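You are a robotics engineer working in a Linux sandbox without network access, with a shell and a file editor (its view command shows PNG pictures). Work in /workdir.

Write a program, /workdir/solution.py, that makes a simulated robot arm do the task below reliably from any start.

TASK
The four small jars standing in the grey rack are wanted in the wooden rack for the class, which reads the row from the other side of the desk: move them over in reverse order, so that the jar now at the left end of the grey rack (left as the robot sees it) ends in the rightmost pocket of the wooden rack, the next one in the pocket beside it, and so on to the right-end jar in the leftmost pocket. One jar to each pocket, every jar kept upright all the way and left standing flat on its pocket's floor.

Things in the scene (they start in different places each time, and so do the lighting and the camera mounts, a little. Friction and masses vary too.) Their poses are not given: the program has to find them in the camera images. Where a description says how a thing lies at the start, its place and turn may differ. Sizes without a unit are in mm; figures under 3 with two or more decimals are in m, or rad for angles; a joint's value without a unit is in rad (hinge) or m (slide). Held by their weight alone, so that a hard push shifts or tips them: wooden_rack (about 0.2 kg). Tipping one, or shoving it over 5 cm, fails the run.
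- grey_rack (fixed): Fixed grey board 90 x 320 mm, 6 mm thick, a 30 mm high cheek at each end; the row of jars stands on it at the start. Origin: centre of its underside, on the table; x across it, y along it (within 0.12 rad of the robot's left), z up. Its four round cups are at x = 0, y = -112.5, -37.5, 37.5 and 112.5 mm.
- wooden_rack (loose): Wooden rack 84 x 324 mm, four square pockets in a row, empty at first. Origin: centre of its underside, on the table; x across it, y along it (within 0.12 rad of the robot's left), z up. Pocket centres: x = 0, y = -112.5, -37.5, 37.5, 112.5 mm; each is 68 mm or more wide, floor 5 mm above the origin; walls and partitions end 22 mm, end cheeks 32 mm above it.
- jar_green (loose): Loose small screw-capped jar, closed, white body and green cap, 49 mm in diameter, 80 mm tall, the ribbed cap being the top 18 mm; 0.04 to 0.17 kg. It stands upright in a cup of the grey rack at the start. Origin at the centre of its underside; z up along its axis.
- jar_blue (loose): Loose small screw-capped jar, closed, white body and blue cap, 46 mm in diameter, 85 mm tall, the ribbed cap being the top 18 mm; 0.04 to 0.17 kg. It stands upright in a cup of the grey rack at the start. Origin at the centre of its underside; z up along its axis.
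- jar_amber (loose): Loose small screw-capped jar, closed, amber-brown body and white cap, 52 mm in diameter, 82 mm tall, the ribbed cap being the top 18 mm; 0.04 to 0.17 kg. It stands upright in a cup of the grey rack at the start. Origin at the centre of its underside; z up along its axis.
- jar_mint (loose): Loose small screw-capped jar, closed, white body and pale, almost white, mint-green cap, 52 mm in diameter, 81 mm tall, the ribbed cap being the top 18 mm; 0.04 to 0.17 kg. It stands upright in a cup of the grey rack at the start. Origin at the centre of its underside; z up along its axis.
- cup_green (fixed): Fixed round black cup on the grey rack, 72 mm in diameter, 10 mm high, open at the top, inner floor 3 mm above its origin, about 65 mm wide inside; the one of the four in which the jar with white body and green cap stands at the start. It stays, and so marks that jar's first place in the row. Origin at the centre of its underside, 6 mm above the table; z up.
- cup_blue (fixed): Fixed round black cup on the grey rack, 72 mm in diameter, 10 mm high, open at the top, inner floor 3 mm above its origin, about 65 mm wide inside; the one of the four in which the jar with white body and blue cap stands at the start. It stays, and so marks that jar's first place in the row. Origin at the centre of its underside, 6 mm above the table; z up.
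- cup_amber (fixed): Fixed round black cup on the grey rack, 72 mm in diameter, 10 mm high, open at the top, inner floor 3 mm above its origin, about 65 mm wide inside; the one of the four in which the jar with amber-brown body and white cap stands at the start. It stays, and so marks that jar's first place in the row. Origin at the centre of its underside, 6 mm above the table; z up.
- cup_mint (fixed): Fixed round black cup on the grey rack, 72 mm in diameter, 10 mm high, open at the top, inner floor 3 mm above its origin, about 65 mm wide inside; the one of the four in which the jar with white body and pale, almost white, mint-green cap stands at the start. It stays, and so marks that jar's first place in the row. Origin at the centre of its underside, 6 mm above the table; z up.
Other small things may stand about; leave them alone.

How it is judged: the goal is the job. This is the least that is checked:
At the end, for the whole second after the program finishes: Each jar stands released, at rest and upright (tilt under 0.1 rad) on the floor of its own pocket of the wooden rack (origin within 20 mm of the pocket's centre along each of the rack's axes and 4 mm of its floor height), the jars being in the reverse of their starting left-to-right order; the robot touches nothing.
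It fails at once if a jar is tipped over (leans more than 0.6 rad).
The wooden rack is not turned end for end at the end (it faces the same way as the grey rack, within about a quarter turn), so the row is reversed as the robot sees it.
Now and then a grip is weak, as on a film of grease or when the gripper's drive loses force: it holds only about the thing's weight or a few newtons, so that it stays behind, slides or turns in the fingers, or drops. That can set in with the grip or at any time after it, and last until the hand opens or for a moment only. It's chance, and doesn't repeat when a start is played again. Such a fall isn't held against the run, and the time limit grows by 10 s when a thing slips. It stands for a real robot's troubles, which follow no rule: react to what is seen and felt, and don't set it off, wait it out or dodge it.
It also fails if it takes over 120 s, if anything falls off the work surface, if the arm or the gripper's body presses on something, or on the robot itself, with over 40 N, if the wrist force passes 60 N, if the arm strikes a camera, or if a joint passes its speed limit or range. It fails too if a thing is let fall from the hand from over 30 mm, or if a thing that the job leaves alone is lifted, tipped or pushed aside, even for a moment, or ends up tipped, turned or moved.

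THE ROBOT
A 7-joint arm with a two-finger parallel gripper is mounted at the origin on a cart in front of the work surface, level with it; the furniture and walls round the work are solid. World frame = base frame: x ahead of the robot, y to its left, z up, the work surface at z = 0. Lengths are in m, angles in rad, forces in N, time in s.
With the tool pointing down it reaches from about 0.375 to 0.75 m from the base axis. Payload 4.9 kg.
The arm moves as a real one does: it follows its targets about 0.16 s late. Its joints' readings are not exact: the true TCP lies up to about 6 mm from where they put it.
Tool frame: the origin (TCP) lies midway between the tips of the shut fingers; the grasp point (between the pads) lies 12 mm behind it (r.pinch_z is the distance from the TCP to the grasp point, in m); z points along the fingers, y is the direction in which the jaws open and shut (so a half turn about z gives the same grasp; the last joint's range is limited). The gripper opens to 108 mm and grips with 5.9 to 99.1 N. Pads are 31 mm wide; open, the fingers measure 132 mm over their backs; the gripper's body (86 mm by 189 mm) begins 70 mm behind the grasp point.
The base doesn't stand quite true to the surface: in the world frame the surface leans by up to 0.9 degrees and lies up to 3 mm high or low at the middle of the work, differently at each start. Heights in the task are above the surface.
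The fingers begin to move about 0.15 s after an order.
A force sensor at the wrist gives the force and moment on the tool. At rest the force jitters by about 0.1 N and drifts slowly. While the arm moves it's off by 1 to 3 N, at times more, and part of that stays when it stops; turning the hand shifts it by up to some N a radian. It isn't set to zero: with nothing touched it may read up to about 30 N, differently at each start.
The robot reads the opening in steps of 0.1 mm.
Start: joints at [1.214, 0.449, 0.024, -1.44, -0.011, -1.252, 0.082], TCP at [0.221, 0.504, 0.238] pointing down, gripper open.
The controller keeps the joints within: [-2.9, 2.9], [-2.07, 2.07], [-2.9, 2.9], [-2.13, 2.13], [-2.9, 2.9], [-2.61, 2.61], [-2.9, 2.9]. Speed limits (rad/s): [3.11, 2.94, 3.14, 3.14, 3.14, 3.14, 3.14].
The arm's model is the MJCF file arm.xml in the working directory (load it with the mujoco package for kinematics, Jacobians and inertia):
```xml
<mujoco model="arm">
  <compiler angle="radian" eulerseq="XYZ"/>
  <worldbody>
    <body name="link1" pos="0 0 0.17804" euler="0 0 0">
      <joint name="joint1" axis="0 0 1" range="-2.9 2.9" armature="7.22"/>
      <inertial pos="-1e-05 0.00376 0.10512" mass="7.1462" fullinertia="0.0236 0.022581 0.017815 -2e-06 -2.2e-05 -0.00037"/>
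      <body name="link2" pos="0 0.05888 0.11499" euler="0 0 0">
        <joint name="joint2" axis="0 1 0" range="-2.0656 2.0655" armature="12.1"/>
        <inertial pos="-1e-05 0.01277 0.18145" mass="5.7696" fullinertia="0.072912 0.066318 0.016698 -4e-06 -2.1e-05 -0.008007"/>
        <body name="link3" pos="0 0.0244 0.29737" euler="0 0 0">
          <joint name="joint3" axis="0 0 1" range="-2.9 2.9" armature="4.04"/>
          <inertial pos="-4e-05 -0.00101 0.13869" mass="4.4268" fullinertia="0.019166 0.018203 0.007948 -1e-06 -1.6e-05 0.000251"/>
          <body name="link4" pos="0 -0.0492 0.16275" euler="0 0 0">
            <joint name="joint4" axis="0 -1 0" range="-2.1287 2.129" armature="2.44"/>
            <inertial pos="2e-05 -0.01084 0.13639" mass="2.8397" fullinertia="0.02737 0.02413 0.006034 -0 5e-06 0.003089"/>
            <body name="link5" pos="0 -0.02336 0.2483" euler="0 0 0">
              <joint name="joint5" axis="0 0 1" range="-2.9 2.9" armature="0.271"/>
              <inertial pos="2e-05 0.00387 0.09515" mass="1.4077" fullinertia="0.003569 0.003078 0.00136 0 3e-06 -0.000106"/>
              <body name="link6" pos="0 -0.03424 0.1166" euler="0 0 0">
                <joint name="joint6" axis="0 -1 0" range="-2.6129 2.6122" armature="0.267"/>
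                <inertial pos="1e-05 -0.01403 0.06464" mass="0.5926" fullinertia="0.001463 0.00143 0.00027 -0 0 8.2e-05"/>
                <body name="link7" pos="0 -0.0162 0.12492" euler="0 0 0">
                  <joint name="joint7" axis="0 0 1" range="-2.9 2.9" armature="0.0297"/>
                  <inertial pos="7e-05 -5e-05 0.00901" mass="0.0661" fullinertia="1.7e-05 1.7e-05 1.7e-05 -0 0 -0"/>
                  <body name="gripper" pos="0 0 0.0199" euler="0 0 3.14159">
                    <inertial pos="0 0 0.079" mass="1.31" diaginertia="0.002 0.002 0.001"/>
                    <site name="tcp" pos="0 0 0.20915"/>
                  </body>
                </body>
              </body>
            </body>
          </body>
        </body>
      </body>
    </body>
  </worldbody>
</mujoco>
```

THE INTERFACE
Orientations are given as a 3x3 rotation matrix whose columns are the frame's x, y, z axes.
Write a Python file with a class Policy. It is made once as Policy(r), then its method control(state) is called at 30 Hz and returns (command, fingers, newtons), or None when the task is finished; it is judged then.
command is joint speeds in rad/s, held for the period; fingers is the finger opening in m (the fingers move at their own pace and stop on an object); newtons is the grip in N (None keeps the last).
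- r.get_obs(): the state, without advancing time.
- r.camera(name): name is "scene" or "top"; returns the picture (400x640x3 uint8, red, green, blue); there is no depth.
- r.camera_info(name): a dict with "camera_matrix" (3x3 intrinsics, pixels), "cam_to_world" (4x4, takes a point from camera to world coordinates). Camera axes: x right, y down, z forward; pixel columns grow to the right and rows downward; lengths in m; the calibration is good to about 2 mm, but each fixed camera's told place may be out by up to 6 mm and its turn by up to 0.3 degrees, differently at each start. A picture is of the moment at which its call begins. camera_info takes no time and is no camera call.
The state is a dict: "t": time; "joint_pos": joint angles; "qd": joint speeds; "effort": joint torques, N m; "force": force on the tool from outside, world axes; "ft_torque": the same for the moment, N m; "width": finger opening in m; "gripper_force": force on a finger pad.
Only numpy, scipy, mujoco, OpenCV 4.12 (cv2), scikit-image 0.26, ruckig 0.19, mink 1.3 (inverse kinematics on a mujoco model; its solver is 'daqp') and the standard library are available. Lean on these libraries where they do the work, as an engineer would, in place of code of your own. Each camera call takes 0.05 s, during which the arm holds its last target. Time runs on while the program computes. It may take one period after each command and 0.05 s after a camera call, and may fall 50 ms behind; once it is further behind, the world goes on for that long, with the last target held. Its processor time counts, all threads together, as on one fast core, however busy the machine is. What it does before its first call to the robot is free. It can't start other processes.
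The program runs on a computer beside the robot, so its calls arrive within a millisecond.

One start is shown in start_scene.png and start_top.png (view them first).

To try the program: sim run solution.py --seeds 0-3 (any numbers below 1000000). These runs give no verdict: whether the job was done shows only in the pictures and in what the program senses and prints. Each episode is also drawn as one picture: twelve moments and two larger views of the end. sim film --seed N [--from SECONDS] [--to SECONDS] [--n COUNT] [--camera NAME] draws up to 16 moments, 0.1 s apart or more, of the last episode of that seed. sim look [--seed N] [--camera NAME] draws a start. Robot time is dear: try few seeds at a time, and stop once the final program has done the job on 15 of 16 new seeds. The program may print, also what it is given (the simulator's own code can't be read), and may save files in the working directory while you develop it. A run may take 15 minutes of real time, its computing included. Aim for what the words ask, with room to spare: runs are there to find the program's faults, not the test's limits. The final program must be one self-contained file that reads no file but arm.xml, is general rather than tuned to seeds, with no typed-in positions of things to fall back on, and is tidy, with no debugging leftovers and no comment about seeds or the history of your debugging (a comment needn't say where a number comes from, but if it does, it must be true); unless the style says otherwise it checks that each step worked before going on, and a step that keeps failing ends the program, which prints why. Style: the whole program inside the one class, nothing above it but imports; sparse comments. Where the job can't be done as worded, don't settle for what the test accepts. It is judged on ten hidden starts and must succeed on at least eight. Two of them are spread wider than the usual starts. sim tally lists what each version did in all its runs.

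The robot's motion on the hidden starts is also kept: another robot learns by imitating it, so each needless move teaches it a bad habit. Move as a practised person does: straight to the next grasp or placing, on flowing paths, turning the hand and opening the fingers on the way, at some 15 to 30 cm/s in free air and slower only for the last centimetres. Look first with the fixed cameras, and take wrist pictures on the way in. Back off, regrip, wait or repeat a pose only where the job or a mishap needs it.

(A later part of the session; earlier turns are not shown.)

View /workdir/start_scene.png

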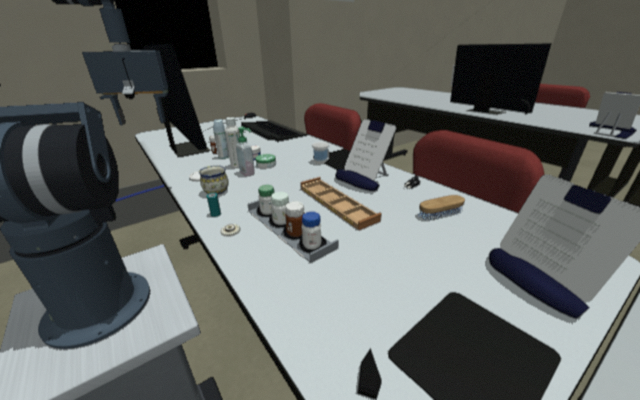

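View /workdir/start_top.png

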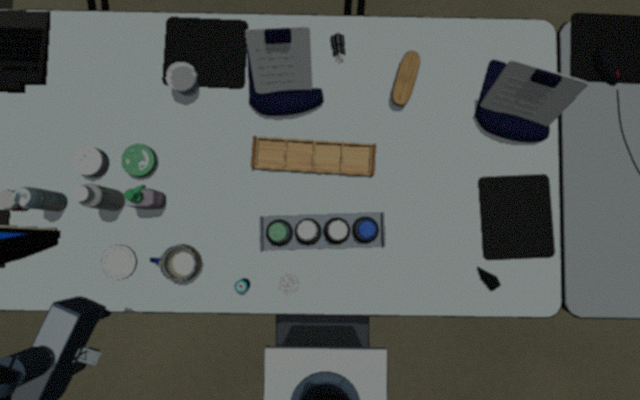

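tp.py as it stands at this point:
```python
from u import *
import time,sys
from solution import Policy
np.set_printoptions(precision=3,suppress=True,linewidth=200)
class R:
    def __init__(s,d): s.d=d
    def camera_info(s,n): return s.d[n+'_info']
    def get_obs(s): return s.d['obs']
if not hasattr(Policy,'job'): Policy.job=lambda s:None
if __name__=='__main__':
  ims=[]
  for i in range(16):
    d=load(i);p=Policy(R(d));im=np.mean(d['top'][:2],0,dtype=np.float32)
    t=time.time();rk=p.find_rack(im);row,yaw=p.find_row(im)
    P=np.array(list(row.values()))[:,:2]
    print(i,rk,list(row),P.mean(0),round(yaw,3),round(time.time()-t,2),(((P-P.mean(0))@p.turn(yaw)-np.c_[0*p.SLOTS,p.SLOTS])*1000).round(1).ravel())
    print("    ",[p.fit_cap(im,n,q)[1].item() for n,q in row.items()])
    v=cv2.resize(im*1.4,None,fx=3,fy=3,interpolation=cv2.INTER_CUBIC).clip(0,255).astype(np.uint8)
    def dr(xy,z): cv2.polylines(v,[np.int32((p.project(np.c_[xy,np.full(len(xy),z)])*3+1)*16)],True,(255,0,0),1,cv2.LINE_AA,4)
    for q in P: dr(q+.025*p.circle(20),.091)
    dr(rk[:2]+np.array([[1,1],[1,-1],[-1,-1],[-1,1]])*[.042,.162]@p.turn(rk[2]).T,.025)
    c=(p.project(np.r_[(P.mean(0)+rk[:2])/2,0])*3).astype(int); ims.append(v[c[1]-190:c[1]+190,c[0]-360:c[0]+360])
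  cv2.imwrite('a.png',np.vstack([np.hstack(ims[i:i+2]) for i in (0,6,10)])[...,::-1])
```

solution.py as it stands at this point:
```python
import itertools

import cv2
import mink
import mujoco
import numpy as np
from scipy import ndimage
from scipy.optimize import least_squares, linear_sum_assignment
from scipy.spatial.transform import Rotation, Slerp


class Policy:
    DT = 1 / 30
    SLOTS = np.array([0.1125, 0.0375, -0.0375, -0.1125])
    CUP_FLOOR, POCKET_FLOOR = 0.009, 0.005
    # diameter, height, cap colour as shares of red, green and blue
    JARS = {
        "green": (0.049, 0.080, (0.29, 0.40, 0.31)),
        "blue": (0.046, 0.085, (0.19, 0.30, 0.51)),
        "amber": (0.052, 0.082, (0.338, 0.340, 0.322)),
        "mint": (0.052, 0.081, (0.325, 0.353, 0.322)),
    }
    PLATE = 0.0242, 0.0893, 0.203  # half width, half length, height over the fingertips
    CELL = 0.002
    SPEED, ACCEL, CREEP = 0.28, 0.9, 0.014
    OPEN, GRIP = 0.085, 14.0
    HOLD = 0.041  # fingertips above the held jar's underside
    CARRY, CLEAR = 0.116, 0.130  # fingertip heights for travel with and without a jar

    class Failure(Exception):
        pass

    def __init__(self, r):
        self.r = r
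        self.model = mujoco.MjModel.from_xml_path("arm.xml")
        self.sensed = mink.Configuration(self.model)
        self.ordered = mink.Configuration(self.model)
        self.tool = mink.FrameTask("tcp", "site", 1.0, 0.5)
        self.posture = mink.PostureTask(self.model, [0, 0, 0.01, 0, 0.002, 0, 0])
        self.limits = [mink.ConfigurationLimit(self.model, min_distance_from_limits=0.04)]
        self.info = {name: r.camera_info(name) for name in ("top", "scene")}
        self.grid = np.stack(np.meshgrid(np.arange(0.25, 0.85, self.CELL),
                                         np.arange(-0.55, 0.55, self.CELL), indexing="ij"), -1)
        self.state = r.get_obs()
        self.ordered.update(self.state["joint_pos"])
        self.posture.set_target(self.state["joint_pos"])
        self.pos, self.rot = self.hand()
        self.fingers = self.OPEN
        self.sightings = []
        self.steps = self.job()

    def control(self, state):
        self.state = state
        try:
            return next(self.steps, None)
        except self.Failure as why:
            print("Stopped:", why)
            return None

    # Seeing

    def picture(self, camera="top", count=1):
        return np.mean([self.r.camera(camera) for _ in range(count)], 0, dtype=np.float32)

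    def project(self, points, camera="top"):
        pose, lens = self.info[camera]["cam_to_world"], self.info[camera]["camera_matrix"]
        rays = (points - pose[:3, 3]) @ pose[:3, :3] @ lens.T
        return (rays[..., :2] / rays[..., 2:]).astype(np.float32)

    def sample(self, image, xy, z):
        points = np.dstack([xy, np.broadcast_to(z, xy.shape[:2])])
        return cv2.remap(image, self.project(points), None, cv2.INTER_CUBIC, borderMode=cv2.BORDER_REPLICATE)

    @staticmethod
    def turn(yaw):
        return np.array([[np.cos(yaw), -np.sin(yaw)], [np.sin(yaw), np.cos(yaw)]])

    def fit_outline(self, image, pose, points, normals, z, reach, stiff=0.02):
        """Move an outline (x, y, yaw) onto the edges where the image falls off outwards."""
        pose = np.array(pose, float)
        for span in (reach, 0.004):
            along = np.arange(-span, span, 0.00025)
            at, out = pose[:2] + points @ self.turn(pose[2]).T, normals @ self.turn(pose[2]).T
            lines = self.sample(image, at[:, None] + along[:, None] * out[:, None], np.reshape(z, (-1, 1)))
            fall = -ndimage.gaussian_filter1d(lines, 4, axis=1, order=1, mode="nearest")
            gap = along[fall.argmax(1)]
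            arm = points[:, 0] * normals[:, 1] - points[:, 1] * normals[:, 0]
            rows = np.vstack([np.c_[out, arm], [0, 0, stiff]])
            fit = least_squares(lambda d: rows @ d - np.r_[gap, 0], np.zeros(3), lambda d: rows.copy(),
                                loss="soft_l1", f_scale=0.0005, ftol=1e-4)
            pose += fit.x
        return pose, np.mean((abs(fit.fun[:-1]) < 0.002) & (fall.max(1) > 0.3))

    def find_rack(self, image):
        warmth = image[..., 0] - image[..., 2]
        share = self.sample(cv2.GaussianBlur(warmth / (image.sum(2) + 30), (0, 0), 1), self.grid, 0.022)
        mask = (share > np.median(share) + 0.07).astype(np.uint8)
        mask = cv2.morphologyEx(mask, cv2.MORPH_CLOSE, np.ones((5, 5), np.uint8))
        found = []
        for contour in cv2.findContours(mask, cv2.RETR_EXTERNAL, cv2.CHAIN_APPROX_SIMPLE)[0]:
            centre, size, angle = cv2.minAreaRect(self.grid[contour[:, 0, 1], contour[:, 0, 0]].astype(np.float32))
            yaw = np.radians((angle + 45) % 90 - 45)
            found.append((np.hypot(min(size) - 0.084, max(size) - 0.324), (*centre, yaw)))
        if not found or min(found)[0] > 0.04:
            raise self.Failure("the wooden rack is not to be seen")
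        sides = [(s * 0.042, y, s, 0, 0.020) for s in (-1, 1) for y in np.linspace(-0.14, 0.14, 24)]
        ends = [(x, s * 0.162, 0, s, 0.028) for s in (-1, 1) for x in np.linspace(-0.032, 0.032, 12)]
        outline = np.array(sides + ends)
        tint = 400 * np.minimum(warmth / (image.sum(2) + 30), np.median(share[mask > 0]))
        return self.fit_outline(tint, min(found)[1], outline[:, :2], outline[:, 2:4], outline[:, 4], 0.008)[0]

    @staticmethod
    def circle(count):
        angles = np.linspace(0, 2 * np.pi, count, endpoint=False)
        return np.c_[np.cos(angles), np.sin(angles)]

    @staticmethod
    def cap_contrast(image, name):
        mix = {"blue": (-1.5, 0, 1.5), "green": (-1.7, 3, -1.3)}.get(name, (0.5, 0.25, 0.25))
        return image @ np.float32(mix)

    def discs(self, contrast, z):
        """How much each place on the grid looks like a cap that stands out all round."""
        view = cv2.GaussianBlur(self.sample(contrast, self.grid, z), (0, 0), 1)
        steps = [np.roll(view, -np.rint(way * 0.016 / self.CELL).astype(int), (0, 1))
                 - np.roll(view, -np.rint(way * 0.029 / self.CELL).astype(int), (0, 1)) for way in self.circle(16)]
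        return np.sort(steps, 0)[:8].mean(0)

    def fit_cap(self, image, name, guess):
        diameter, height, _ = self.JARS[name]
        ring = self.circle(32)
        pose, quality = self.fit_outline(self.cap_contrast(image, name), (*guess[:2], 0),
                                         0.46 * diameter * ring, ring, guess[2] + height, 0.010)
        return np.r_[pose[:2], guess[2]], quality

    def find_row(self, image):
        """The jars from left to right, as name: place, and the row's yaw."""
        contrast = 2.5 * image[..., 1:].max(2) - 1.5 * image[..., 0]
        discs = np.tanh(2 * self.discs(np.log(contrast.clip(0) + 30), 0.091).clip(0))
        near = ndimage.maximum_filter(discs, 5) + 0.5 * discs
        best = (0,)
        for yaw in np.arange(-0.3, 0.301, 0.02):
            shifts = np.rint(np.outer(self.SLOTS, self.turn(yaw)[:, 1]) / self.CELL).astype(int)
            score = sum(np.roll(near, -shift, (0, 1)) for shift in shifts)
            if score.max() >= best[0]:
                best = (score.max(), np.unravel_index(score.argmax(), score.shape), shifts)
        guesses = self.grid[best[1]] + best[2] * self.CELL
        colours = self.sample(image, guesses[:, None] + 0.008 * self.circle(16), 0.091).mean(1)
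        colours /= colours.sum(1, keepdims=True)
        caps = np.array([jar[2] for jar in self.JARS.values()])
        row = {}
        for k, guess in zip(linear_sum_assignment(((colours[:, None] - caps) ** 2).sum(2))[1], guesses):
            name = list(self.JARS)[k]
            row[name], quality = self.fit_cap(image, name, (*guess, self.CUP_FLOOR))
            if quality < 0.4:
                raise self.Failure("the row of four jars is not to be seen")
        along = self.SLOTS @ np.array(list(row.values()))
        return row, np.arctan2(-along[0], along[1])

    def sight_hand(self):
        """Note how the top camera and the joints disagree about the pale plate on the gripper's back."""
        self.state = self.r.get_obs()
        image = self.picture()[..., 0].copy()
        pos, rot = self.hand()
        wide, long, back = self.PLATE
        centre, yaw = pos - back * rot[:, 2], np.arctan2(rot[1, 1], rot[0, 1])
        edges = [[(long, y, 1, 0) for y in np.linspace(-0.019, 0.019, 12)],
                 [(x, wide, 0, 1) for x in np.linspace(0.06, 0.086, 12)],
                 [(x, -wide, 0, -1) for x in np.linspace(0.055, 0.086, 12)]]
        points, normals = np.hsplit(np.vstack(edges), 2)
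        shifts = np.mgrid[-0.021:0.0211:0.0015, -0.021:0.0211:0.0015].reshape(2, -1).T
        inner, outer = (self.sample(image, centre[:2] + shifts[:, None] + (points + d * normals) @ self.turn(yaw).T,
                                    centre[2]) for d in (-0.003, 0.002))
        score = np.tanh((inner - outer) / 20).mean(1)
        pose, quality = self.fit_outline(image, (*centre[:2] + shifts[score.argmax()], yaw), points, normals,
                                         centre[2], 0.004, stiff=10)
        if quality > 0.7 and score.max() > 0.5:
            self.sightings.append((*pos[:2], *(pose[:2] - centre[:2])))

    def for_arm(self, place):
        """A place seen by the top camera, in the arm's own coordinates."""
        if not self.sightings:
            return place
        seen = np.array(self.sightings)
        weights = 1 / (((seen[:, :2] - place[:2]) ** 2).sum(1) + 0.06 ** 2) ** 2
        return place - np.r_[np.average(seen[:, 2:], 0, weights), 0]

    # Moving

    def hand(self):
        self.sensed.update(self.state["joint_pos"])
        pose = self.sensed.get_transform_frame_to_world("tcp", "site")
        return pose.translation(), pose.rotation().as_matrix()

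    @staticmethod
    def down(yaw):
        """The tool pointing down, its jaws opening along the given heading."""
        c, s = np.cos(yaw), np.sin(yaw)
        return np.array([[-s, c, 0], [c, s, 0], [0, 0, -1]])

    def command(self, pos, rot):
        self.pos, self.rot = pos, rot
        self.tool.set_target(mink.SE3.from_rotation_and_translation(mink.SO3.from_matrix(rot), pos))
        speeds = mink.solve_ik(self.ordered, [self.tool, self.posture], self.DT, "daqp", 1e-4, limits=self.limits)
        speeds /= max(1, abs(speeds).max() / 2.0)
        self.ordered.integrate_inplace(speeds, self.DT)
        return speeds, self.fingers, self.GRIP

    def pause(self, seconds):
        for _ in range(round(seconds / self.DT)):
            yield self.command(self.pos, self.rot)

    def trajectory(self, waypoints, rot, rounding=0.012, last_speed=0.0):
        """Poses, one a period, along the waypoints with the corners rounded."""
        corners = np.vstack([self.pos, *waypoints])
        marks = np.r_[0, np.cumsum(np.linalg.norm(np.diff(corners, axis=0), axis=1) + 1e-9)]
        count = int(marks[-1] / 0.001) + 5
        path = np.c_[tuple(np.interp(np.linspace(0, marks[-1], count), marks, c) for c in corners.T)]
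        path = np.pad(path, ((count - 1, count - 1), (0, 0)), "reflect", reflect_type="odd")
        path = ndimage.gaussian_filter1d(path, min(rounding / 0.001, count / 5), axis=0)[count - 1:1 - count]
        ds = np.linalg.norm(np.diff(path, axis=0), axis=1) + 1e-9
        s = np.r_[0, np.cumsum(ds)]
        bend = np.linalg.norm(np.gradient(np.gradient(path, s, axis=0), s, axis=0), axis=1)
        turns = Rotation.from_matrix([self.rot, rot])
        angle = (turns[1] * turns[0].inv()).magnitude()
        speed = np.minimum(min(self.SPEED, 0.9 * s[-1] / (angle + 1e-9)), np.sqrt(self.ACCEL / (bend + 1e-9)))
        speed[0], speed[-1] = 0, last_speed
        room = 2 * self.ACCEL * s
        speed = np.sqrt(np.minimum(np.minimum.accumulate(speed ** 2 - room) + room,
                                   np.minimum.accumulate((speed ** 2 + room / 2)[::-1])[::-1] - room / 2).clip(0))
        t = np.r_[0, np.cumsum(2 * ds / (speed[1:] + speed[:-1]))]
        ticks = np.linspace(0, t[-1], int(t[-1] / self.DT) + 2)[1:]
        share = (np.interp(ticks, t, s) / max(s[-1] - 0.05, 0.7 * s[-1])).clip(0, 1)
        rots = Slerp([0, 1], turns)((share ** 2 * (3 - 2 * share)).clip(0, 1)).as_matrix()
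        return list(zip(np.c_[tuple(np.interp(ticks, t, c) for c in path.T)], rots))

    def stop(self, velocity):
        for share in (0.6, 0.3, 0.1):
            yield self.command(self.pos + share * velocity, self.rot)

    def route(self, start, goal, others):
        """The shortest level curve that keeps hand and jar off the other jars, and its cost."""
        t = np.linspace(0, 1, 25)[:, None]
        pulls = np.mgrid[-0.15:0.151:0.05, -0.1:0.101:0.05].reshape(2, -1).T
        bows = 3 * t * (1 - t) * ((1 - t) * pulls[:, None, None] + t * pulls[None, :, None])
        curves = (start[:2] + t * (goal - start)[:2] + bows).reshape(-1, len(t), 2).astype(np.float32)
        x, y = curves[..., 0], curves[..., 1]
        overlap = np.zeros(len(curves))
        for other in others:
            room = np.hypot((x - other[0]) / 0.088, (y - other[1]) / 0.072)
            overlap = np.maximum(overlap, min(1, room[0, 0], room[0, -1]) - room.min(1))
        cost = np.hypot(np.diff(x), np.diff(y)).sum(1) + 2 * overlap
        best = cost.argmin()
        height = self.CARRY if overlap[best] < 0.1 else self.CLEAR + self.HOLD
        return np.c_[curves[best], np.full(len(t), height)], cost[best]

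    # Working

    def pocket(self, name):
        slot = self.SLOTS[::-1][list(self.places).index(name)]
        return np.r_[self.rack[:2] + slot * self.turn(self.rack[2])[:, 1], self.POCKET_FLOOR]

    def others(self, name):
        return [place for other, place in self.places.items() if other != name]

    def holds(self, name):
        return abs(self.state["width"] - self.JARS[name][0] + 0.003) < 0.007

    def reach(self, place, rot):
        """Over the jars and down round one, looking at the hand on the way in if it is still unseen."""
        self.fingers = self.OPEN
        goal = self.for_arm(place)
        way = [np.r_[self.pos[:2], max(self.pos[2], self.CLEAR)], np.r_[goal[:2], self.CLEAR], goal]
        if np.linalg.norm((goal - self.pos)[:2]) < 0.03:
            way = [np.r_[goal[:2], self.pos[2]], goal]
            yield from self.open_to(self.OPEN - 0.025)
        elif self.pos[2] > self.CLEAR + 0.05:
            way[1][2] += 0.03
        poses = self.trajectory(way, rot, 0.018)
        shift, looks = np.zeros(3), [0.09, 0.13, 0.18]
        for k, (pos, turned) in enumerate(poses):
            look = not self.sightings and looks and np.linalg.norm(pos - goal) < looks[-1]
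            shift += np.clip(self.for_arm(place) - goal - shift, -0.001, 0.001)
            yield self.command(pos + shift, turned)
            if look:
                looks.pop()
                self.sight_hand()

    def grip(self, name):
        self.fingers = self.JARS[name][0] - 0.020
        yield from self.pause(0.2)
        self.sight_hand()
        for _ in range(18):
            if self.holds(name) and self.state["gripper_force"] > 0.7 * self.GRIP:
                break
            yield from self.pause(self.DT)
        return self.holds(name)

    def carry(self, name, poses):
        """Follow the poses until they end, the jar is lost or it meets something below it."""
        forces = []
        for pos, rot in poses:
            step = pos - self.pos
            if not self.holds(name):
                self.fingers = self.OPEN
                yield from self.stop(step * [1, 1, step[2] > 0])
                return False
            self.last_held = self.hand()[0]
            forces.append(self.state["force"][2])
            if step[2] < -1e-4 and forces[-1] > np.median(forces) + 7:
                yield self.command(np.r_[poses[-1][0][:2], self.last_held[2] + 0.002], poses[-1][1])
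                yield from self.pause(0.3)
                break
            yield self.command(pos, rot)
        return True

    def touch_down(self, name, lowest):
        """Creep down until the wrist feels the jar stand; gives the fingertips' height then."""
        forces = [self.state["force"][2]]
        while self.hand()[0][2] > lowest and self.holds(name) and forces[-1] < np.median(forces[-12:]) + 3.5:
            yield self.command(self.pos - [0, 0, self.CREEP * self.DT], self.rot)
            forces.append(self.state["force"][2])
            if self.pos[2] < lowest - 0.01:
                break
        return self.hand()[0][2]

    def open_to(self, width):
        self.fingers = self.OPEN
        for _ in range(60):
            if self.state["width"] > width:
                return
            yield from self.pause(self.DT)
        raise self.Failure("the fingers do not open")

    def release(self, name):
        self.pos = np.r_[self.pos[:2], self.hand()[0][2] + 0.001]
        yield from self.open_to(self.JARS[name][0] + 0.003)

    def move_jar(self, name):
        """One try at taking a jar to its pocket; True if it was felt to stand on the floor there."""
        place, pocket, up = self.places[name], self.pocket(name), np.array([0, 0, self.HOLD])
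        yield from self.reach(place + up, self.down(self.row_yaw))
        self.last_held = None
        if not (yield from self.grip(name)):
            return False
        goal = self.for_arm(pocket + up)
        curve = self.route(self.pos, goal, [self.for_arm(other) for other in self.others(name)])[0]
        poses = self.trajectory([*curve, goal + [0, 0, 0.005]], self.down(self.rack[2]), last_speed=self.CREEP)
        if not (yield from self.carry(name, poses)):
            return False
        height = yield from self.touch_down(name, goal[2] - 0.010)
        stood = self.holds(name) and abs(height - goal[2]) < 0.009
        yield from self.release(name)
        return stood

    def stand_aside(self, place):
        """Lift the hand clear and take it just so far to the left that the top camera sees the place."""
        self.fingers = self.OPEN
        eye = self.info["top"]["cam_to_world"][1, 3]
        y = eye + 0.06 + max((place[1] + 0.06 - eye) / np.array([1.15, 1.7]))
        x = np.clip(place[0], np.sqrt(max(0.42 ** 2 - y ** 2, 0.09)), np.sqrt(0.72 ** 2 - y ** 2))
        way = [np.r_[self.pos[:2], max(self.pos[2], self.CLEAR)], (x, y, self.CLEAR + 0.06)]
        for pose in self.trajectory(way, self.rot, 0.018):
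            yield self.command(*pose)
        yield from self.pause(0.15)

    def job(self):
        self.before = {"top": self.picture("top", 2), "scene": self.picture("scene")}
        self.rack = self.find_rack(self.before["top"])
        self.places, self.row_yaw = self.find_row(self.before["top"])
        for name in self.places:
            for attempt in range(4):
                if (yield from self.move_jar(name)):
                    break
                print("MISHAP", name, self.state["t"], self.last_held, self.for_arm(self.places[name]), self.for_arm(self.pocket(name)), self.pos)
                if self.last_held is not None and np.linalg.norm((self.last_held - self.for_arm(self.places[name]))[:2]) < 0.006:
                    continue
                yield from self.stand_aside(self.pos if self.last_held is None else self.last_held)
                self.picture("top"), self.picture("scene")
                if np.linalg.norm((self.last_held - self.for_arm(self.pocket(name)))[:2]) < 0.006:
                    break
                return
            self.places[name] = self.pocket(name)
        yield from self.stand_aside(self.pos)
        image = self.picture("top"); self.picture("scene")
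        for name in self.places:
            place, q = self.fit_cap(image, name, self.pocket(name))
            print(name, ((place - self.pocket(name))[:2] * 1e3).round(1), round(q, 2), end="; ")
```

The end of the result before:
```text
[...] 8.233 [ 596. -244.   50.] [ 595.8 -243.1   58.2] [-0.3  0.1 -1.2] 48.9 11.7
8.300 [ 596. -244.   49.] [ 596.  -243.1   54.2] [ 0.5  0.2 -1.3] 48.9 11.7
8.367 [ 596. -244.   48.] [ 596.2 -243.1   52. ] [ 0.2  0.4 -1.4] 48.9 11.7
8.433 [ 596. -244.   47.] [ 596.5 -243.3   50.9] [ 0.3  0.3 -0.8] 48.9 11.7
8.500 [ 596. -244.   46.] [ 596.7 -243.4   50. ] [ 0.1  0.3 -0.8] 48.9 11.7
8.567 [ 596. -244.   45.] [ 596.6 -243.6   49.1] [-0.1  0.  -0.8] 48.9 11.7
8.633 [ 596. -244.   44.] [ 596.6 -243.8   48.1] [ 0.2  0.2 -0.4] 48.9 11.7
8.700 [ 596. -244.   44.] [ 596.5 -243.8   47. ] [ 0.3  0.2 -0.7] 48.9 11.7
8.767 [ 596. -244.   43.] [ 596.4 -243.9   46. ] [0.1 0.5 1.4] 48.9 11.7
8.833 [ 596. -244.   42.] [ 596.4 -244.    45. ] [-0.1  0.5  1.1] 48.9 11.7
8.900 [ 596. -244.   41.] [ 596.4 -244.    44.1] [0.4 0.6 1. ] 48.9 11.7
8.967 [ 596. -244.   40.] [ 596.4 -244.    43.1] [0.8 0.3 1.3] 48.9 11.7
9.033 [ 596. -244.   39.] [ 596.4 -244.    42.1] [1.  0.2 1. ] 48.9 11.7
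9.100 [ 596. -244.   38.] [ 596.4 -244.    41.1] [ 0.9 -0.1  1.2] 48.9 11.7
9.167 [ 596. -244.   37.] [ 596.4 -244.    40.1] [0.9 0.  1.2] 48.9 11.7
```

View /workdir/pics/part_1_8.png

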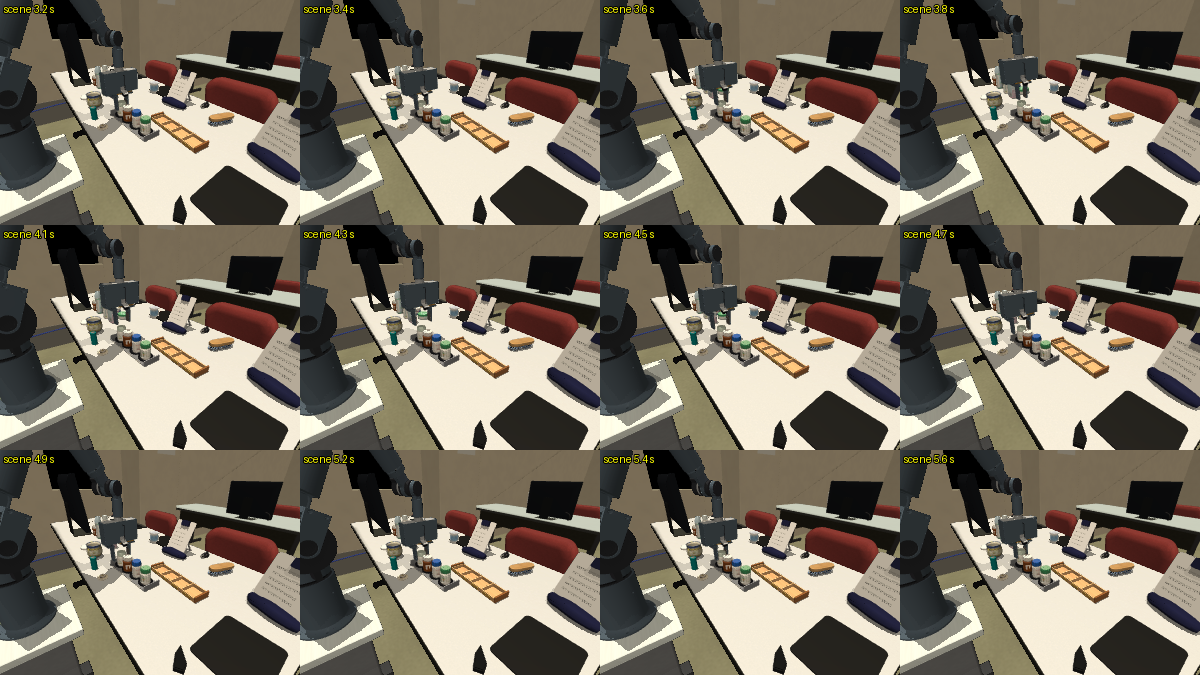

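```bash
cd /workdir; cat > t6.py <<'E'
from tp import *
for sd in [2,5,7]+list(range(8,18)):
    e=pickle.load(open(f'data/f{sd}.pkl','rb'))
    print(sd,sum(1 for x in e['pics'] if x[2]['t']<4.2)-2,' | '.join('%d,%d: %.1f %.1f'%tuple(np.array(s)*1e3) for s in e['sight']))
d=load(0)
from scipy.optimize import least_squares
v=cv2.resize(d['top'][0][130:260,0:220],None,fx=5,fy=5,interpolation=cv2.INTER_CUBIC); cv2.imwrite('a.png',v[...,::-1])
# ray through the pump's / tall bottle's top in the scene picture
for uv in ((770/3,360/3),(728/3,332/3)):
  T=d['scene_info']['cam_to_world']; r=T[:3,:3]@np.linalg.inv(d['scene_info']['camera_matrix'])@[*uv,1]
  print([ (T[:3,3]+r*(y-T[1,3])/r[1]).round(3) for y in (.44,.48,.56)])
E
python t6.py
```

```text
2 2 380,290: 2.5 6.4 | 471,159: 4.5 4.1 | 465,85: 4.9 4.0 | 455,11: 5.4 4.3 | 449,-64: 5.6 4.6
5 2 545,206: -0.5 2.8 | 666,94: -0.1 3.1 | 664,14: 0.3 5.4
7 2 512,354: -1.7 5.2 | 658,277: 0.5 4.9 | 649,205: 1.0 4.1 | 639,52: 3.5 5.8
8 2 363,294: -1.9 2.6 | 455,159: -0.5 0.6 | 454,161: -0.6 0.6 | 454,87: -0.3 1.0 | 463,11: 0.3 0.7 | 466,-61: 0.8 2.0
9 2 421,319: 5.4 7.7 | 529,208: 7.2 5.5 | 532,134: 7.6 5.4 | 536,58: 7.8 6.2 | 544,-13: 7.9 6.3
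10 2 444,99: 0.4 4.4 | 524,-48: 1.4 5.5 | 517,-121: 1.6 5.7 | 510,-198: 1.8 5.2 | 505,-271: 1.9 4.6 | 505,-270: 1.8 4.3
11 2 435,141: -8.6 3.4 | 527,0: -5.9 2.5 | 515,-73: -4.8 3.0 | 505,-144: -5.1 3.2 | 500,-223: -4.5 2.9
12 2 558,100: 0.4 6.1 | 663,-30: 1.1 6.3 | 657,-107: 1.4 7.4
13 2 527,335: 2.3 7.6 | 669,249: 4.4 6.4 | 665,169: 5.0 5.8 | 658,97: 6.1 6.5 | 651,23: 6.0 7.2 | 651,22: 5.9 7.3
14 2 521,143: -1.0 10.2 | 627,9: 0.4 11.5
15 2 359,388: -3.5 8.8 | 475,285: -1.4 6.8 | 464,216: -1.1 6.4 | 456,140: -0.5 5.8 | 445,66: -0.1 5.7
16 2 500,196: -3.3 0.0 | 614,76: -0.8 0.2 | 606,3: -1.6 -0.1 | 609,-72: -0.7 0.6 | 600,-145: -0.5 -0.1
17 2 421,187: -5.7 5.9 | 514,46: -4.7 6.5 | 511,-28: -4.3 6.7 | 507,-101: -3.6 7.0 | 504,-180: -3.5 6.6
[array([0.541, 0.44 , 0.202]), array([0.557, 0.48 , 0.194]), array([0.588, 0.56 , 0.177])]
[array([0.492, 0.44 , 0.242]), array([0.506, 0.48 , 0.235]), array([0.534, 0.56 , 0.221])]
```

```bash
cd /workdir; python - <<'E'
s=open('solution.py').read()
s=s.replace("(0.5, 0.25, 0.25)","(0.2, 0.3, 0.5)")
s=s.replace('''    def sight_hand(self):''','''    def jar_edges(self, name, place, camera):
        """Points on the outline of a standing jar, from its underside, and their normals in the picture."""
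        diameter, height, _ = self.JARS[name]
        ring = np.c_[self.circle(24), np.zeros(24)]
        around, up = np.cross([0, 0, 1], ring), np.array([0, 0, 1.0])
        toward = (self.info[camera]["cam_to_world"][:3, 3] - place) * [1, 1, 0]
        toward /= np.linalg.norm(toward)
        front = ring @ toward > 0.3
        points = [0.46 * diameter * ring + height * up, 0.48 * diameter * ring[front]]
        tangents = [around, around[front]]
        if camera == "scene":
            for side in (-0.49, 0.49):
                points.append(side * diameter * np.cross(up, toward) + np.outer(np.linspace(0.008, 0.058, 12), up))
                tangents.append(np.tile(up, (12, 1)))
        points = np.vstack(points)
        run = self.project(place + points + 0.002 * np.vstack(tangents), camera) - self.project(place + points, camera)
        return points, run[:, ::-1] * np.float32([1, -1]) / np.linalg.norm(run, axis=1, keepdims=True)

    @staticmethod
    def edge_match(images, pixels, normals):
        """For each row of pixels, the share that lies on an edge in all the images."""
        steps = [np.linalg.norm(cv2.remap(image, pixels + normals, None, cv2.INTER_LINEAR)
                                - cv2.remap(image, pixels - normals, None, cv2.INTER_LINEAR), axis=2) for image in images]
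        return np.tanh((np.min(steps, 0) - 4).clip(0) / 20).mean(1)

    def scene_shift(self):
        """Pixels by which the scene camera sees the row at the start off from where the top camera puts it."""
        shifts = np.mgrid[-8:8.1:0.5, -8:8.1:0.5].reshape(2, -1).T.astype(np.float32)
        score = 0
        for name, place in self.cups.items():
            points, normals = self.jar_edges(name, place, "scene")
            pixels = self.project(place + points, "scene") + shifts[:, None]
            score += self.edge_match([self.before["scene"] / 3], pixels, normals)
        return shifts[score.argmax()]

    def find_jar(self, name, near):
        """Where a jar stands upright round about a place, from new edges in both cameras, or None."""
        images = {camera: self.picture(camera, 2) for camera in self.info}
        shifts = {"top": np.float32(0), "scene": self.scene_shift()}
        rack, quality = self.fit_rack(images["top"], self.rack, 0.02)
        if quality > 0.4 and np.linalg.norm((rack - self.rack) * [1, 1, 0.11]) > 0.002:
            self.rack = rack
        place = np.r_[near[:2], self.POCKET_FLOOR]
        for span, step in ((0.105, 0.003), (0.006, 0.001)):
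            spots = place + np.mgrid[-span:span:step, -span:span:step, :1].reshape(3, -1).T
            spots = spots[np.linalg.norm(spots[:, None] - self.others(name), axis=2).min(1) > 0.04]
            scores = []
            for camera, image in images.items():
                points, normals = self.jar_edges(name, place, camera)
                pixels = self.project(spots[:, None] + points, camera) + shifts[camera]
                scores.append(self.edge_match([image, image - self.before[camera]], pixels, normals))
            score = np.sqrt(np.prod(scores, 0))
            place = spots[score.argmax()]
            place[2] = self.floor_at(place)
        self.dbg = score.max(), np.array(scores)[:, score.argmax()], place
        return place if score.max() > 0.45 else None

    def floor_at(self, place):
        if np.all(abs((place[:2] - self.rack[:2]) @ self.turn(self.rack[2])) < self.RACK):
            return self.POCKET_FLOOR
        return self.CUP_FLOOR * any(np.linalg.norm((place - cup)[:2]) < 0.05 for cup in self.cups.values())

    def sight_hand(self):''')
a=s.index('    def find_rack'); b=s.index('    @staticmethod\n    def circle')
s=s[:a]+'''    @staticmethod
    def warmth(image):
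        return (image[..., 0] - image[..., 2]) / (image.sum(2) + 30)

    def fit_rack(self, image, guess, reach):
        half_x, half_y = self.RACK
        sides = [(s * half_x, y, s, 0, 0.020) for s in (-1, 1) for y in np.linspace(-0.14, 0.14, 24)]
        ends = [(x, s * half_y, 0, s, 0.028) for s in (-1, 1) for x in np.linspace(-0.032, 0.032, 12)]
        outline = np.array(sides + ends)
        tint = 400 * np.minimum(self.warmth(image), self.wood)
        return self.fit_outline(tint, guess, outline[:, :2], outline[:, 2:4], outline[:, 4], reach)

    def find_rack(self, image):
        warmth = self.sample(cv2.GaussianBlur(self.warmth(image), (0, 0), 1), self.grid, 0.022)
        mask = (warmth > np.median(warmth) + 0.07).astype(np.uint8)
        mask = cv2.morphologyEx(mask, cv2.MORPH_CLOSE, np.ones((5, 5), np.uint8))
        mask = cv2.morphologyEx(mask, cv2.MORPH_OPEN, np.ones((15, 35), np.uint8))
        found = []
        for contour in cv2.findContours(mask, cv2.RETR_EXTERNAL, cv2.CHAIN_APPROX_SIMPLE)[0]:
            centre, size, angle = cv2.minAreaRect(self.grid[contour[:, 0, 1], contour[:, 0, 0]].astype(np.float32))
            yaw = np.radians((angle + 45) % 90 - 45)
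            found.append((np.linalg.norm(np.sort(size) / 2 - self.RACK), (*centre, yaw)))
        if not found or min(found)[0] > 0.02:
            raise self.Failure("the wooden rack is not to be seen")
        self.wood = np.median(warmth[mask > 0])
        return self.fit_rack(image, min(found)[1], 0.012)[0]

'''+s[b:]
a=s.index('    def reach(')
s=s[:a]+'''    def reach(self, place, rot):
        """Over the jars and down round one, looking at the hand on the way in if it is still unseen."""
        self.fingers = self.OPEN
        goal = self.for_arm(place)
        back = (self.pos - goal)[:2]
        distance, height = np.linalg.norm(back), max(self.pos[2], self.CLEAR)
        if distance < 0.03 and self.pos[2] > goal[2] + 0.02:
            way = [np.r_[goal[:2], self.pos[2]]]
            yield from self.open_to(self.OPEN - 0.025)
        elif height > self.CLEAR + 0.05:
            way = [np.r_[goal[:2] + back * min(1, 0.1 / distance), height], np.r_[goal[:2], self.CLEAR + 0.02]]
        else:
            way = [np.r_[self.pos[:2], height], np.r_[goal[:2], self.CLEAR]]
        shift, looks = np.zeros(3), [0.06, 0.10, 0.15, 0.20]
        for pos, turned in self.trajectory([*way, goal], rot, 0.018):
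            shift += np.clip(self.for_arm(place) - goal - shift, -0.0015, 0.0015)
            yield self.command(pos + shift, turned)
            if not self.sightings and looks and np.linalg.norm(pos - goal) < looks[-1]:
                looks.pop()
                self.sight_hand()

    def jaw_heading(self, name):
        """Across the row, or as near to that as leaves the open fingers room beside the other jars."""
        def cost(yaw):
            tips = self.places[name][:2] + np.outer([-0.049, 0.049], self.turn(yaw)[:, 0])
            room = np.linalg.norm(tips[:, None] - np.array(self.others(name))[:, :2], axis=2).min()
            return abs(yaw - self.row_yaw) + 200 * max(0, 0.05 - room)
        return min(self.row_yaw + np.arange(-0.6, 1.21, 0.1), key=cost)

    def grip(self, name):
        self.fingers = self.JARS[name][0] - 0.020
        yield from self.pause(0.2)
        self.sight_hand()
        for _ in range(18):
            if self.holds(name) and self.state["gripper_force"] > 0.7 * self.GRIP:
                break
            yield from self.pause(self.DT)
        return self.holds(name)

    def carry(self, name, poses):
        """Follow the poses until they end or the jar meets something below it; False if it is lost."""
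        forces = []
        for pos, rot in poses:
            step = pos - self.pos
            if not self.holds(name):
                self.fingers = self.OPEN
                yield from self.stop(step * [1, 1, step[2] > 0])
                return False
            self.last_held = self.hand()[0]
            forces.append(self.state["force"][2])
            if step[2] < -1e-4 and forces[-1] > np.median(forces) + 7:
                break
            yield self.command(pos, rot)
        self.hanging = np.median(forces)
        return True

    def touch_down(self, name, lowest):
        """Creep down until the wrist feels the jar stand; gives the fingertips' height then."""
        forces = [self.hanging] * 6
        while True:
            height, force = self.hand()[0][2], self.state["force"][2]
            needed = 2.0 if height - self.pos[2] < 0.005 else 4.0
            if force > np.median(forces[-15:]) + needed or self.pos[2] < lowest or not self.holds(name):
                return height
            forces.append(force)
            yield self.command(self.pos - [0, 0, self.CREEP * self.DT], self.rot)

    def open_to(self, width):
        self.fingers = self.OPEN
        for _ in range(60):
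            if self.state["width"] > width:
                return
            yield from self.pause(self.DT)
        raise self.Failure("the fingers do not open")

    def release(self):
        width = min(self.state["width"] + 0.005, self.OPEN - 0.002)
        self.pos = np.r_[self.pos[:2], self.hand()[0][2] + 0.001]
        self.fingers = self.OPEN
        yield from self.pause(0.1)
        self.sight_hand()
        yield from self.open_to(width)

    def move_jar(self, name):
        """One try at taking a jar to its pocket: "placed", "stayed" behind or "unsure"."""
        place = self.places[name]
        up = np.array([0, 0, self.HOLD + self.CUP_FLOOR - place[2]])
        yield from self.reach(place + up, self.down(self.jaw_heading(name)))
        start = self.last_held = self.pos
        if not (yield from self.grip(name)):
            yield from self.release()
            return "unsure"
        goal = self.for_arm(self.pocket(name) + up)
        curve = self.route(start, goal, [self.for_arm(other) for other in self.others(name)])
        poses = self.trajectory([*curve, goal + [0, 0, 0.005]], self.down(self.rack[2]), last_speed=self.CREEP)
        if not (yield from self.carry(name, poses)):
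            moved = self.last_held - start
            return "stayed" if np.linalg.norm(moved[:2]) < 0.005 and moved[2] < 0.058 else "unsure"
        height = yield from self.touch_down(name, goal[2] - 0.015)
        stood = self.holds(name) and abs(height - goal[2]) < 0.010
        yield from self.release()
        return "placed" if stood else "unsure"

    def stand_aside(self, place):
        """Lift the hand clear and take it just so far to the left that the top camera sees the place."""
        self.fingers = self.OPEN
        eye = self.info["top"]["cam_to_world"][1, 3]
        y = min(0.42, eye + 0.06 + max((place[1] + 0.06 - eye) / np.array([1.28, 1.9])))
        x = np.clip(place[0], np.sqrt(max(0.42 ** 2 - y ** 2, 0.09)), np.sqrt(0.68 ** 2 - y ** 2))
        way = [np.r_[self.pos[:2], max(self.pos[2], self.CLEAR)], (x, y, self.HIGH)]
        for pose in self.trajectory(way, self.rot, 0.018):
            yield self.command(*pose)
        yield from self.pause(0.15)

    def look_for(self, name, near):
        """Find a jar again after a mishap; True if it stands well in its pocket."""
        yield from self.stand_aside(near + [0, 0.04, 0])
        place = self.find_jar(name, near)
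        if place is None:
            raise self.Failure(f"the {name} jar is not to be seen standing upright")
        self.places[name] = place
        return np.linalg.norm(place - self.pocket(name)) < 0.008

    def deliver(self, name):
        for _ in range(5):
            result = yield from self.move_jar(name)
            if result == "placed":
                self.places[name] = self.pocket(name)
                return
            print(f"The {name} jar", "stayed behind." if result == "stayed" else "was not felt to stand in its pocket.")
            if result == "unsure" and (yield from self.look_for(name, self.last_held)):
                return
        raise self.Failure(f"the {name} jar did not reach its pocket in five tries")

    def misplaced(self):
        image = self.picture()
        for name in self.places:
            place, quality = self.fit_cap(image, name, self.pocket(name))
            if quality < 0.5:
                place = self.find_jar(name, self.pocket(name))
            if place is None:
                raise self.Failure(f"the {name} jar is not to be seen standing in its pocket")
            self.places[name] = place
        return [name for name, place in self.places.items() if np.linalg.norm(place - self.pocket(name)) > 0.013]

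    def job(self):
        self.before = {"top": self.picture("top", 2), "scene": self.picture("scene")}
        self.rack = self.find_rack(self.before["top"])
        self.cups, self.row_yaw = self.find_row(self.before["top"])
        self.places = dict(self.cups)
        waiting = list(self.places)
        for _ in range(3):
            for name in waiting:
                yield from self.deliver(name)
            yield from self.stand_aside(self.pocket(list(self.places)[-1]))
            waiting = self.misplaced()
            if not waiting:
                print("All four jars stand in the wooden rack in reverse order.")
                return
        raise self.Failure("jars keep ending off their pockets: " + ", ".join(waiting))
'''
s=s.replace("np.full(len(t), height)], cost[best]","np.full(len(t), height)]").replace('off the other jars, and its cost."""','off the other jars; over them if there is none."""')
s=s.replace("    CARRY, CLEAR = 0.116, 0.130  # fingertip heights for travel with and without a jar","    CARRY, CLEAR, HIGH = 0.116, 0.130, 0.235  # fingertip heights: with a jar, over the jars, over the clutter")
open('solution.py','w').write(s)
E
python tp.py | grep -v '^  '
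cat > t7.py <<'E'
from tp import *
for sd in [2,5,7]+list(range(8,18)):
    e=pickle.load(open(f'data/f{sd}.pkl','rb')); d=load(0); d['top_info']=e['info']['top']; d['scene_info']=e['info']['scene']; p=Policy(R(d))
    P=e['pics']; p.before={x[1]:x[3].astype(np.float32) for x in P[:2]}; last={x[1]:x[3] for x in P[-2:]}
    p.rack=rk=p.find_rack(p.before['top']); p.cups,_=p.find_row(p.before['top']); p.places=dict(p.cups); p.places={n:p.pocket(n) for n in p.places}
    p.r.camera=lambda n:last[n]; o=[]
    for n in p.places:
        t=time.time();p.find_jar(n,p.pocket(n)+[.03,-.02,0]);t=time.time()-t
        c,q=p.fit_cap(last['top'].astype(np.float32),n,p.pocket(n))
        o.append('%s %.2f %s q%.2f'%(n,p.dbg[0],((p.dbg[2]-c)[:2]*1e3).round(),q))
    p.places['x']=p.places[n]; neg=[]
    for c in p.cups.values(): p.find_jar(n,c); neg.append(p.dbg[0])
    print(sd,p.scene_shift(),((p.rack-rk)*1e3).round(1),'; '.join(o),'neg %.2f'%max(neg),round(t,2))
E
python t7.py
```

```text
Traceback (most recent call last):
  File "/workdir/tp.py", line 14, in <module>
    t=time.time();rk=p.find_rack(im);row,yaw=p.find_row(im)
                     ~~~~~~~~~~~^^^^
  File "/workdir/solution.py", line 115, in find_rack
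    found.append((np.linalg.norm(np.sort(size) / 2 - self.RACK), (*centre, yaw)))
                                                     ^^^^^^^^^
AttributeError: 'Policy' object has no attribute 'RACK'
Traceback (most recent call last):
  File "/workdir/t7.py", line 5, in <module>
    p.rack=rk=p.find_rack(p.before['top']); p.cups,_=p.find_row(p.before['top']); p.places=dict(p.cups); p.places={n:p.pocket(n) for n in p.places}
              ~~~~~~~~~~~^^^^^^^^^^^^^^^^^
  File "/workdir/solution.py", line 115, in find_rack
    found.append((np.linalg.norm(np.sort(size) / 2 - self.RACK), (*centre, yaw)))
                                                     ^^^^^^^^^
AttributeError: 'Policy' object has no attribute 'RACK'
```

```bash
cd /workdir; sed -i 's/^    CUP_FLOOR, POCKET_FLOOR = .*/&\n    RACK = np.array([0.042, 0.162])  # half sizes of the wooden rack/' solution.py; python tp.py | grep -v '^  '; python t7.py
```

```text
0 [0.638 0.018 0.049] ['mint', 'blue', 'amber', 'green'] [ 0.443 -0.134] -0.124 0.09 [ 1.  -0.9 -0.6 -1.8 -1.6 -0.8  1.3  3.5]
1 [ 0.454  0.151 -0.023] ['amber', 'mint', 'green', 'blue'] [ 0.591 -0.107] 0.105 0.07 [ 0.1  2.8 -0.2 -2.6  0.1  0.1  0.  -0.3]
2 [ 0.629  0.165 -0.11 ] ['blue', 'mint', 'green', 'amber'] [0.465 0.053] -0.09 0.07 [-1.1  1.3  2.1 -0.7 -0.8  0.3 -0.2 -1. ]
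3 [ 0.469 -0.102 -0.081] ['amber', 'blue', 'mint', 'green'] [ 0.612 -0.054] 0.032 0.08 [-0.6  0.4 -0.  -2.1  1.9 -1.3 -1.3  3. ]
4 [ 0.663  0.08  -0.083] ['green', 'blue', 'mint', 'amber'] [0.525 0.1  ] -0.105 0.08 [-0.1  0.3  0.6  0.  -1.1  1.3  0.5 -1.7]
5 [ 0.534  0.06  -0.113] ['green', 'blue', 'mint', 'amber'] [ 0.66  -0.017] -0.06 0.08 [-1.1  1.7  1.9 -3.  -0.4  1.4 -0.3 -0. ]
6 [ 0.654 -0.064 -0.038] ['amber', 'mint', 'blue', 'green'] [ 0.494 -0.136] -0.037 0.08 [-1.5  0.3  1.8 -1.3  0.9 -0.9 -1.2  1.8]
7 [0.449 0.202 0.08 ] ['amber', 'green', 'mint', 'blue'] [0.648 0.17 ] -0.067 0.07 [ 0.2  0.  -1.1  2.3  1.5 -1.2 -0.6 -1.1]
8 [ 0.599 -0.131 -0.029] ['mint', 'amber', 'blue', 'green'] [0.459 0.05 ] 0.063 0.07 [ 1.4 -0.6 -2.8  0.5  1.2 -0.6  0.1  0.7]
9 [ 0.418 -0.108  0.097] ['blue', 'mint', 'amber', 'green'] [0.543 0.103] 0.074 0.07 [ 0.8  0.7 -0.6 -0.7 -1.2 -1.3  1.   1.2]
10 [ 0.661 -0.151  0.078] ['amber', 'green', 'blue', 'mint'] [ 0.515 -0.155] -0.084 0.07 [ 0.2 -1.7  0.2  0.9 -1.  -0.3  0.6  1.1]
11 [ 0.662  0.008 -0.086] ['blue', 'amber', 'green', 'mint'] [ 0.506 -0.108] -0.106 0.07 [ 1.3 -1.  -0.9 -0.5 -1.9  2.7  1.6 -1.3]
12 [ 0.499  0.154 -0.095] ['mint', 'amber', 'blue', 'green'] [ 0.655 -0.136] -0.078 0.07 [-0.  -0.2  0.4 -2.1 -0.7  2.5  0.4 -0.2]
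13 [ 0.444  0.134 -0.12 ] ['mint', 'amber', 'blue', 'green'] [0.665 0.141] -0.066 0.07 [-1.2  3.2  1.7 -3.1  0.2 -0.4 -0.7  0.3]
14 [ 0.419 -0.126  0.056] ['mint', 'blue', 'amber', 'green'] [ 0.635 -0.091] 0.087 0.07 [ 0.6 -2.2  0.1  3.1 -2.   1.2  1.3 -2.1]
15 [ 0.578 -0.132 -0.038] ['blue', 'mint', 'green', 'amber'] [0.459 0.184] -0.119 0.07 [ 0.2 -1.5 -0.8  1.5  1.1 -0.  -0.5  0. ]
2 [-3.   0.5] [0. 0. 0.] blue 0.86 [2. 3.] q1.00; mint 0.76 [0. 0.] q0.88; green 0.67 [1. 4.] q0.81; amber 0.77 [-1. -2.] q0.88 neg 0.48 0.06
5 [ 0.5 -0.5] [0. 0. 0.] green 0.88 [3. 0.] q1.00; blue 0.88 [-2. -0.] q1.00; mint 0.86 [-3.  2.] q0.97; amber 0.75 [-0. -1.] q0.97 neg 0.49 0.06
7 [-0.5 -0.5] [0. 0. 0.] amber 0.87 [-5. -1.] q1.00; green 0.83 [-0.  2.] q1.00; mint 0.80 [-1. -1.] q1.00; blue 0.80 [-1.  3.] q1.00 neg 0.33 0.06
8 [ 0.5 -0.5] [0. 0. 0.] mint 0.85 [1. 2.] q0.97; amber 0.89 [-0. -0.] q0.91; blue 0.96 [ 3. -1.] q1.00; green 0.91 [2. 2.] q1.00 neg 0.46 0.06
9 [-3.5  0. ] [0. 0. 0.] blue 0.94 [-0. -1.] q1.00; mint 0.92 [1. 2.] q0.97; amber 0.96 [-2.  2.] q1.00; green 0.91 [1. 4.] q1.00 neg 0.52 0.06
10 [ 0.5 -1.5] [0. 0. 0.] amber 0.93 [2. 0.] q1.00; green 0.90 [ 3. -2.] q1.00; blue 0.90 [ 1. -2.] q1.00; mint 0.92 [ 0. -1.] q0.97 neg 0.47 0.06
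11 [1. 1.] [0. 0. 0.] blue 0.91 [ 1. -0.] q0.97; amber 0.93 [1. 1.] q1.00; green 0.84 [1. 1.] q1.00; mint 0.89 [-1.  3.] q1.00 neg 0.59 0.06
12 [2. 0.] [0. 0. 0.] mint 0.80 [-3.  1.] q0.97; amber 0.78 [-4.  1.] q1.00; blue 0.73 [-2.  0.] q1.00; green 0.70 [-2.  2.] q0.97 neg 0.40 0.06
13 [-1.5  0. ] [0. 0. 0.] mint 0.87 [-1.  2.] q0.97; amber 0.83 [-2.  2.] q0.97; blue 0.82 [-1.  2.] q1.00; green 0.83 [1. 2.] q0.94 neg 0.44 0.06
14 [ 1.5 -1. ] [0. 0. 0.] mint 0.78 [-3.  1.] q0.97; blue 0.87 [-2. -1.] q1.00; amber 0.86 [-4.  1.] q1.00; green 0.84 [-4. -1.] q0.97 neg 0.38 0.06
15 [1.  0.5] [0. 0. 0.] blue 0.69 [-5.  1.] q1.00; mint 0.72 [-3. -2.] q1.00; green 0.84 [-0. -4.] q1.00; amber 0.87 [-1.  0.] q1.00 neg 0.47 0.06
16 [ 0. -2.] [0. 0. 0.] green 0.86 [4. 2.] q1.00; blue 0.92 [3. 1.] q1.00; amber 0.87 [-1. -3.] q1.00; mint 0.77 [-1. -2.] q1.00 neg 0.54 0.06
17 [ 2. -1.] [0. 0. 0.] amber 0.82 [-1.  1.] q0.97; mint 0.96 [-0.  2.] q0.94; blue 0.85 [ 2. -1.] q1.00; green 0.82 [ 2. -1.] q0.97 neg 0.52 0.06
```

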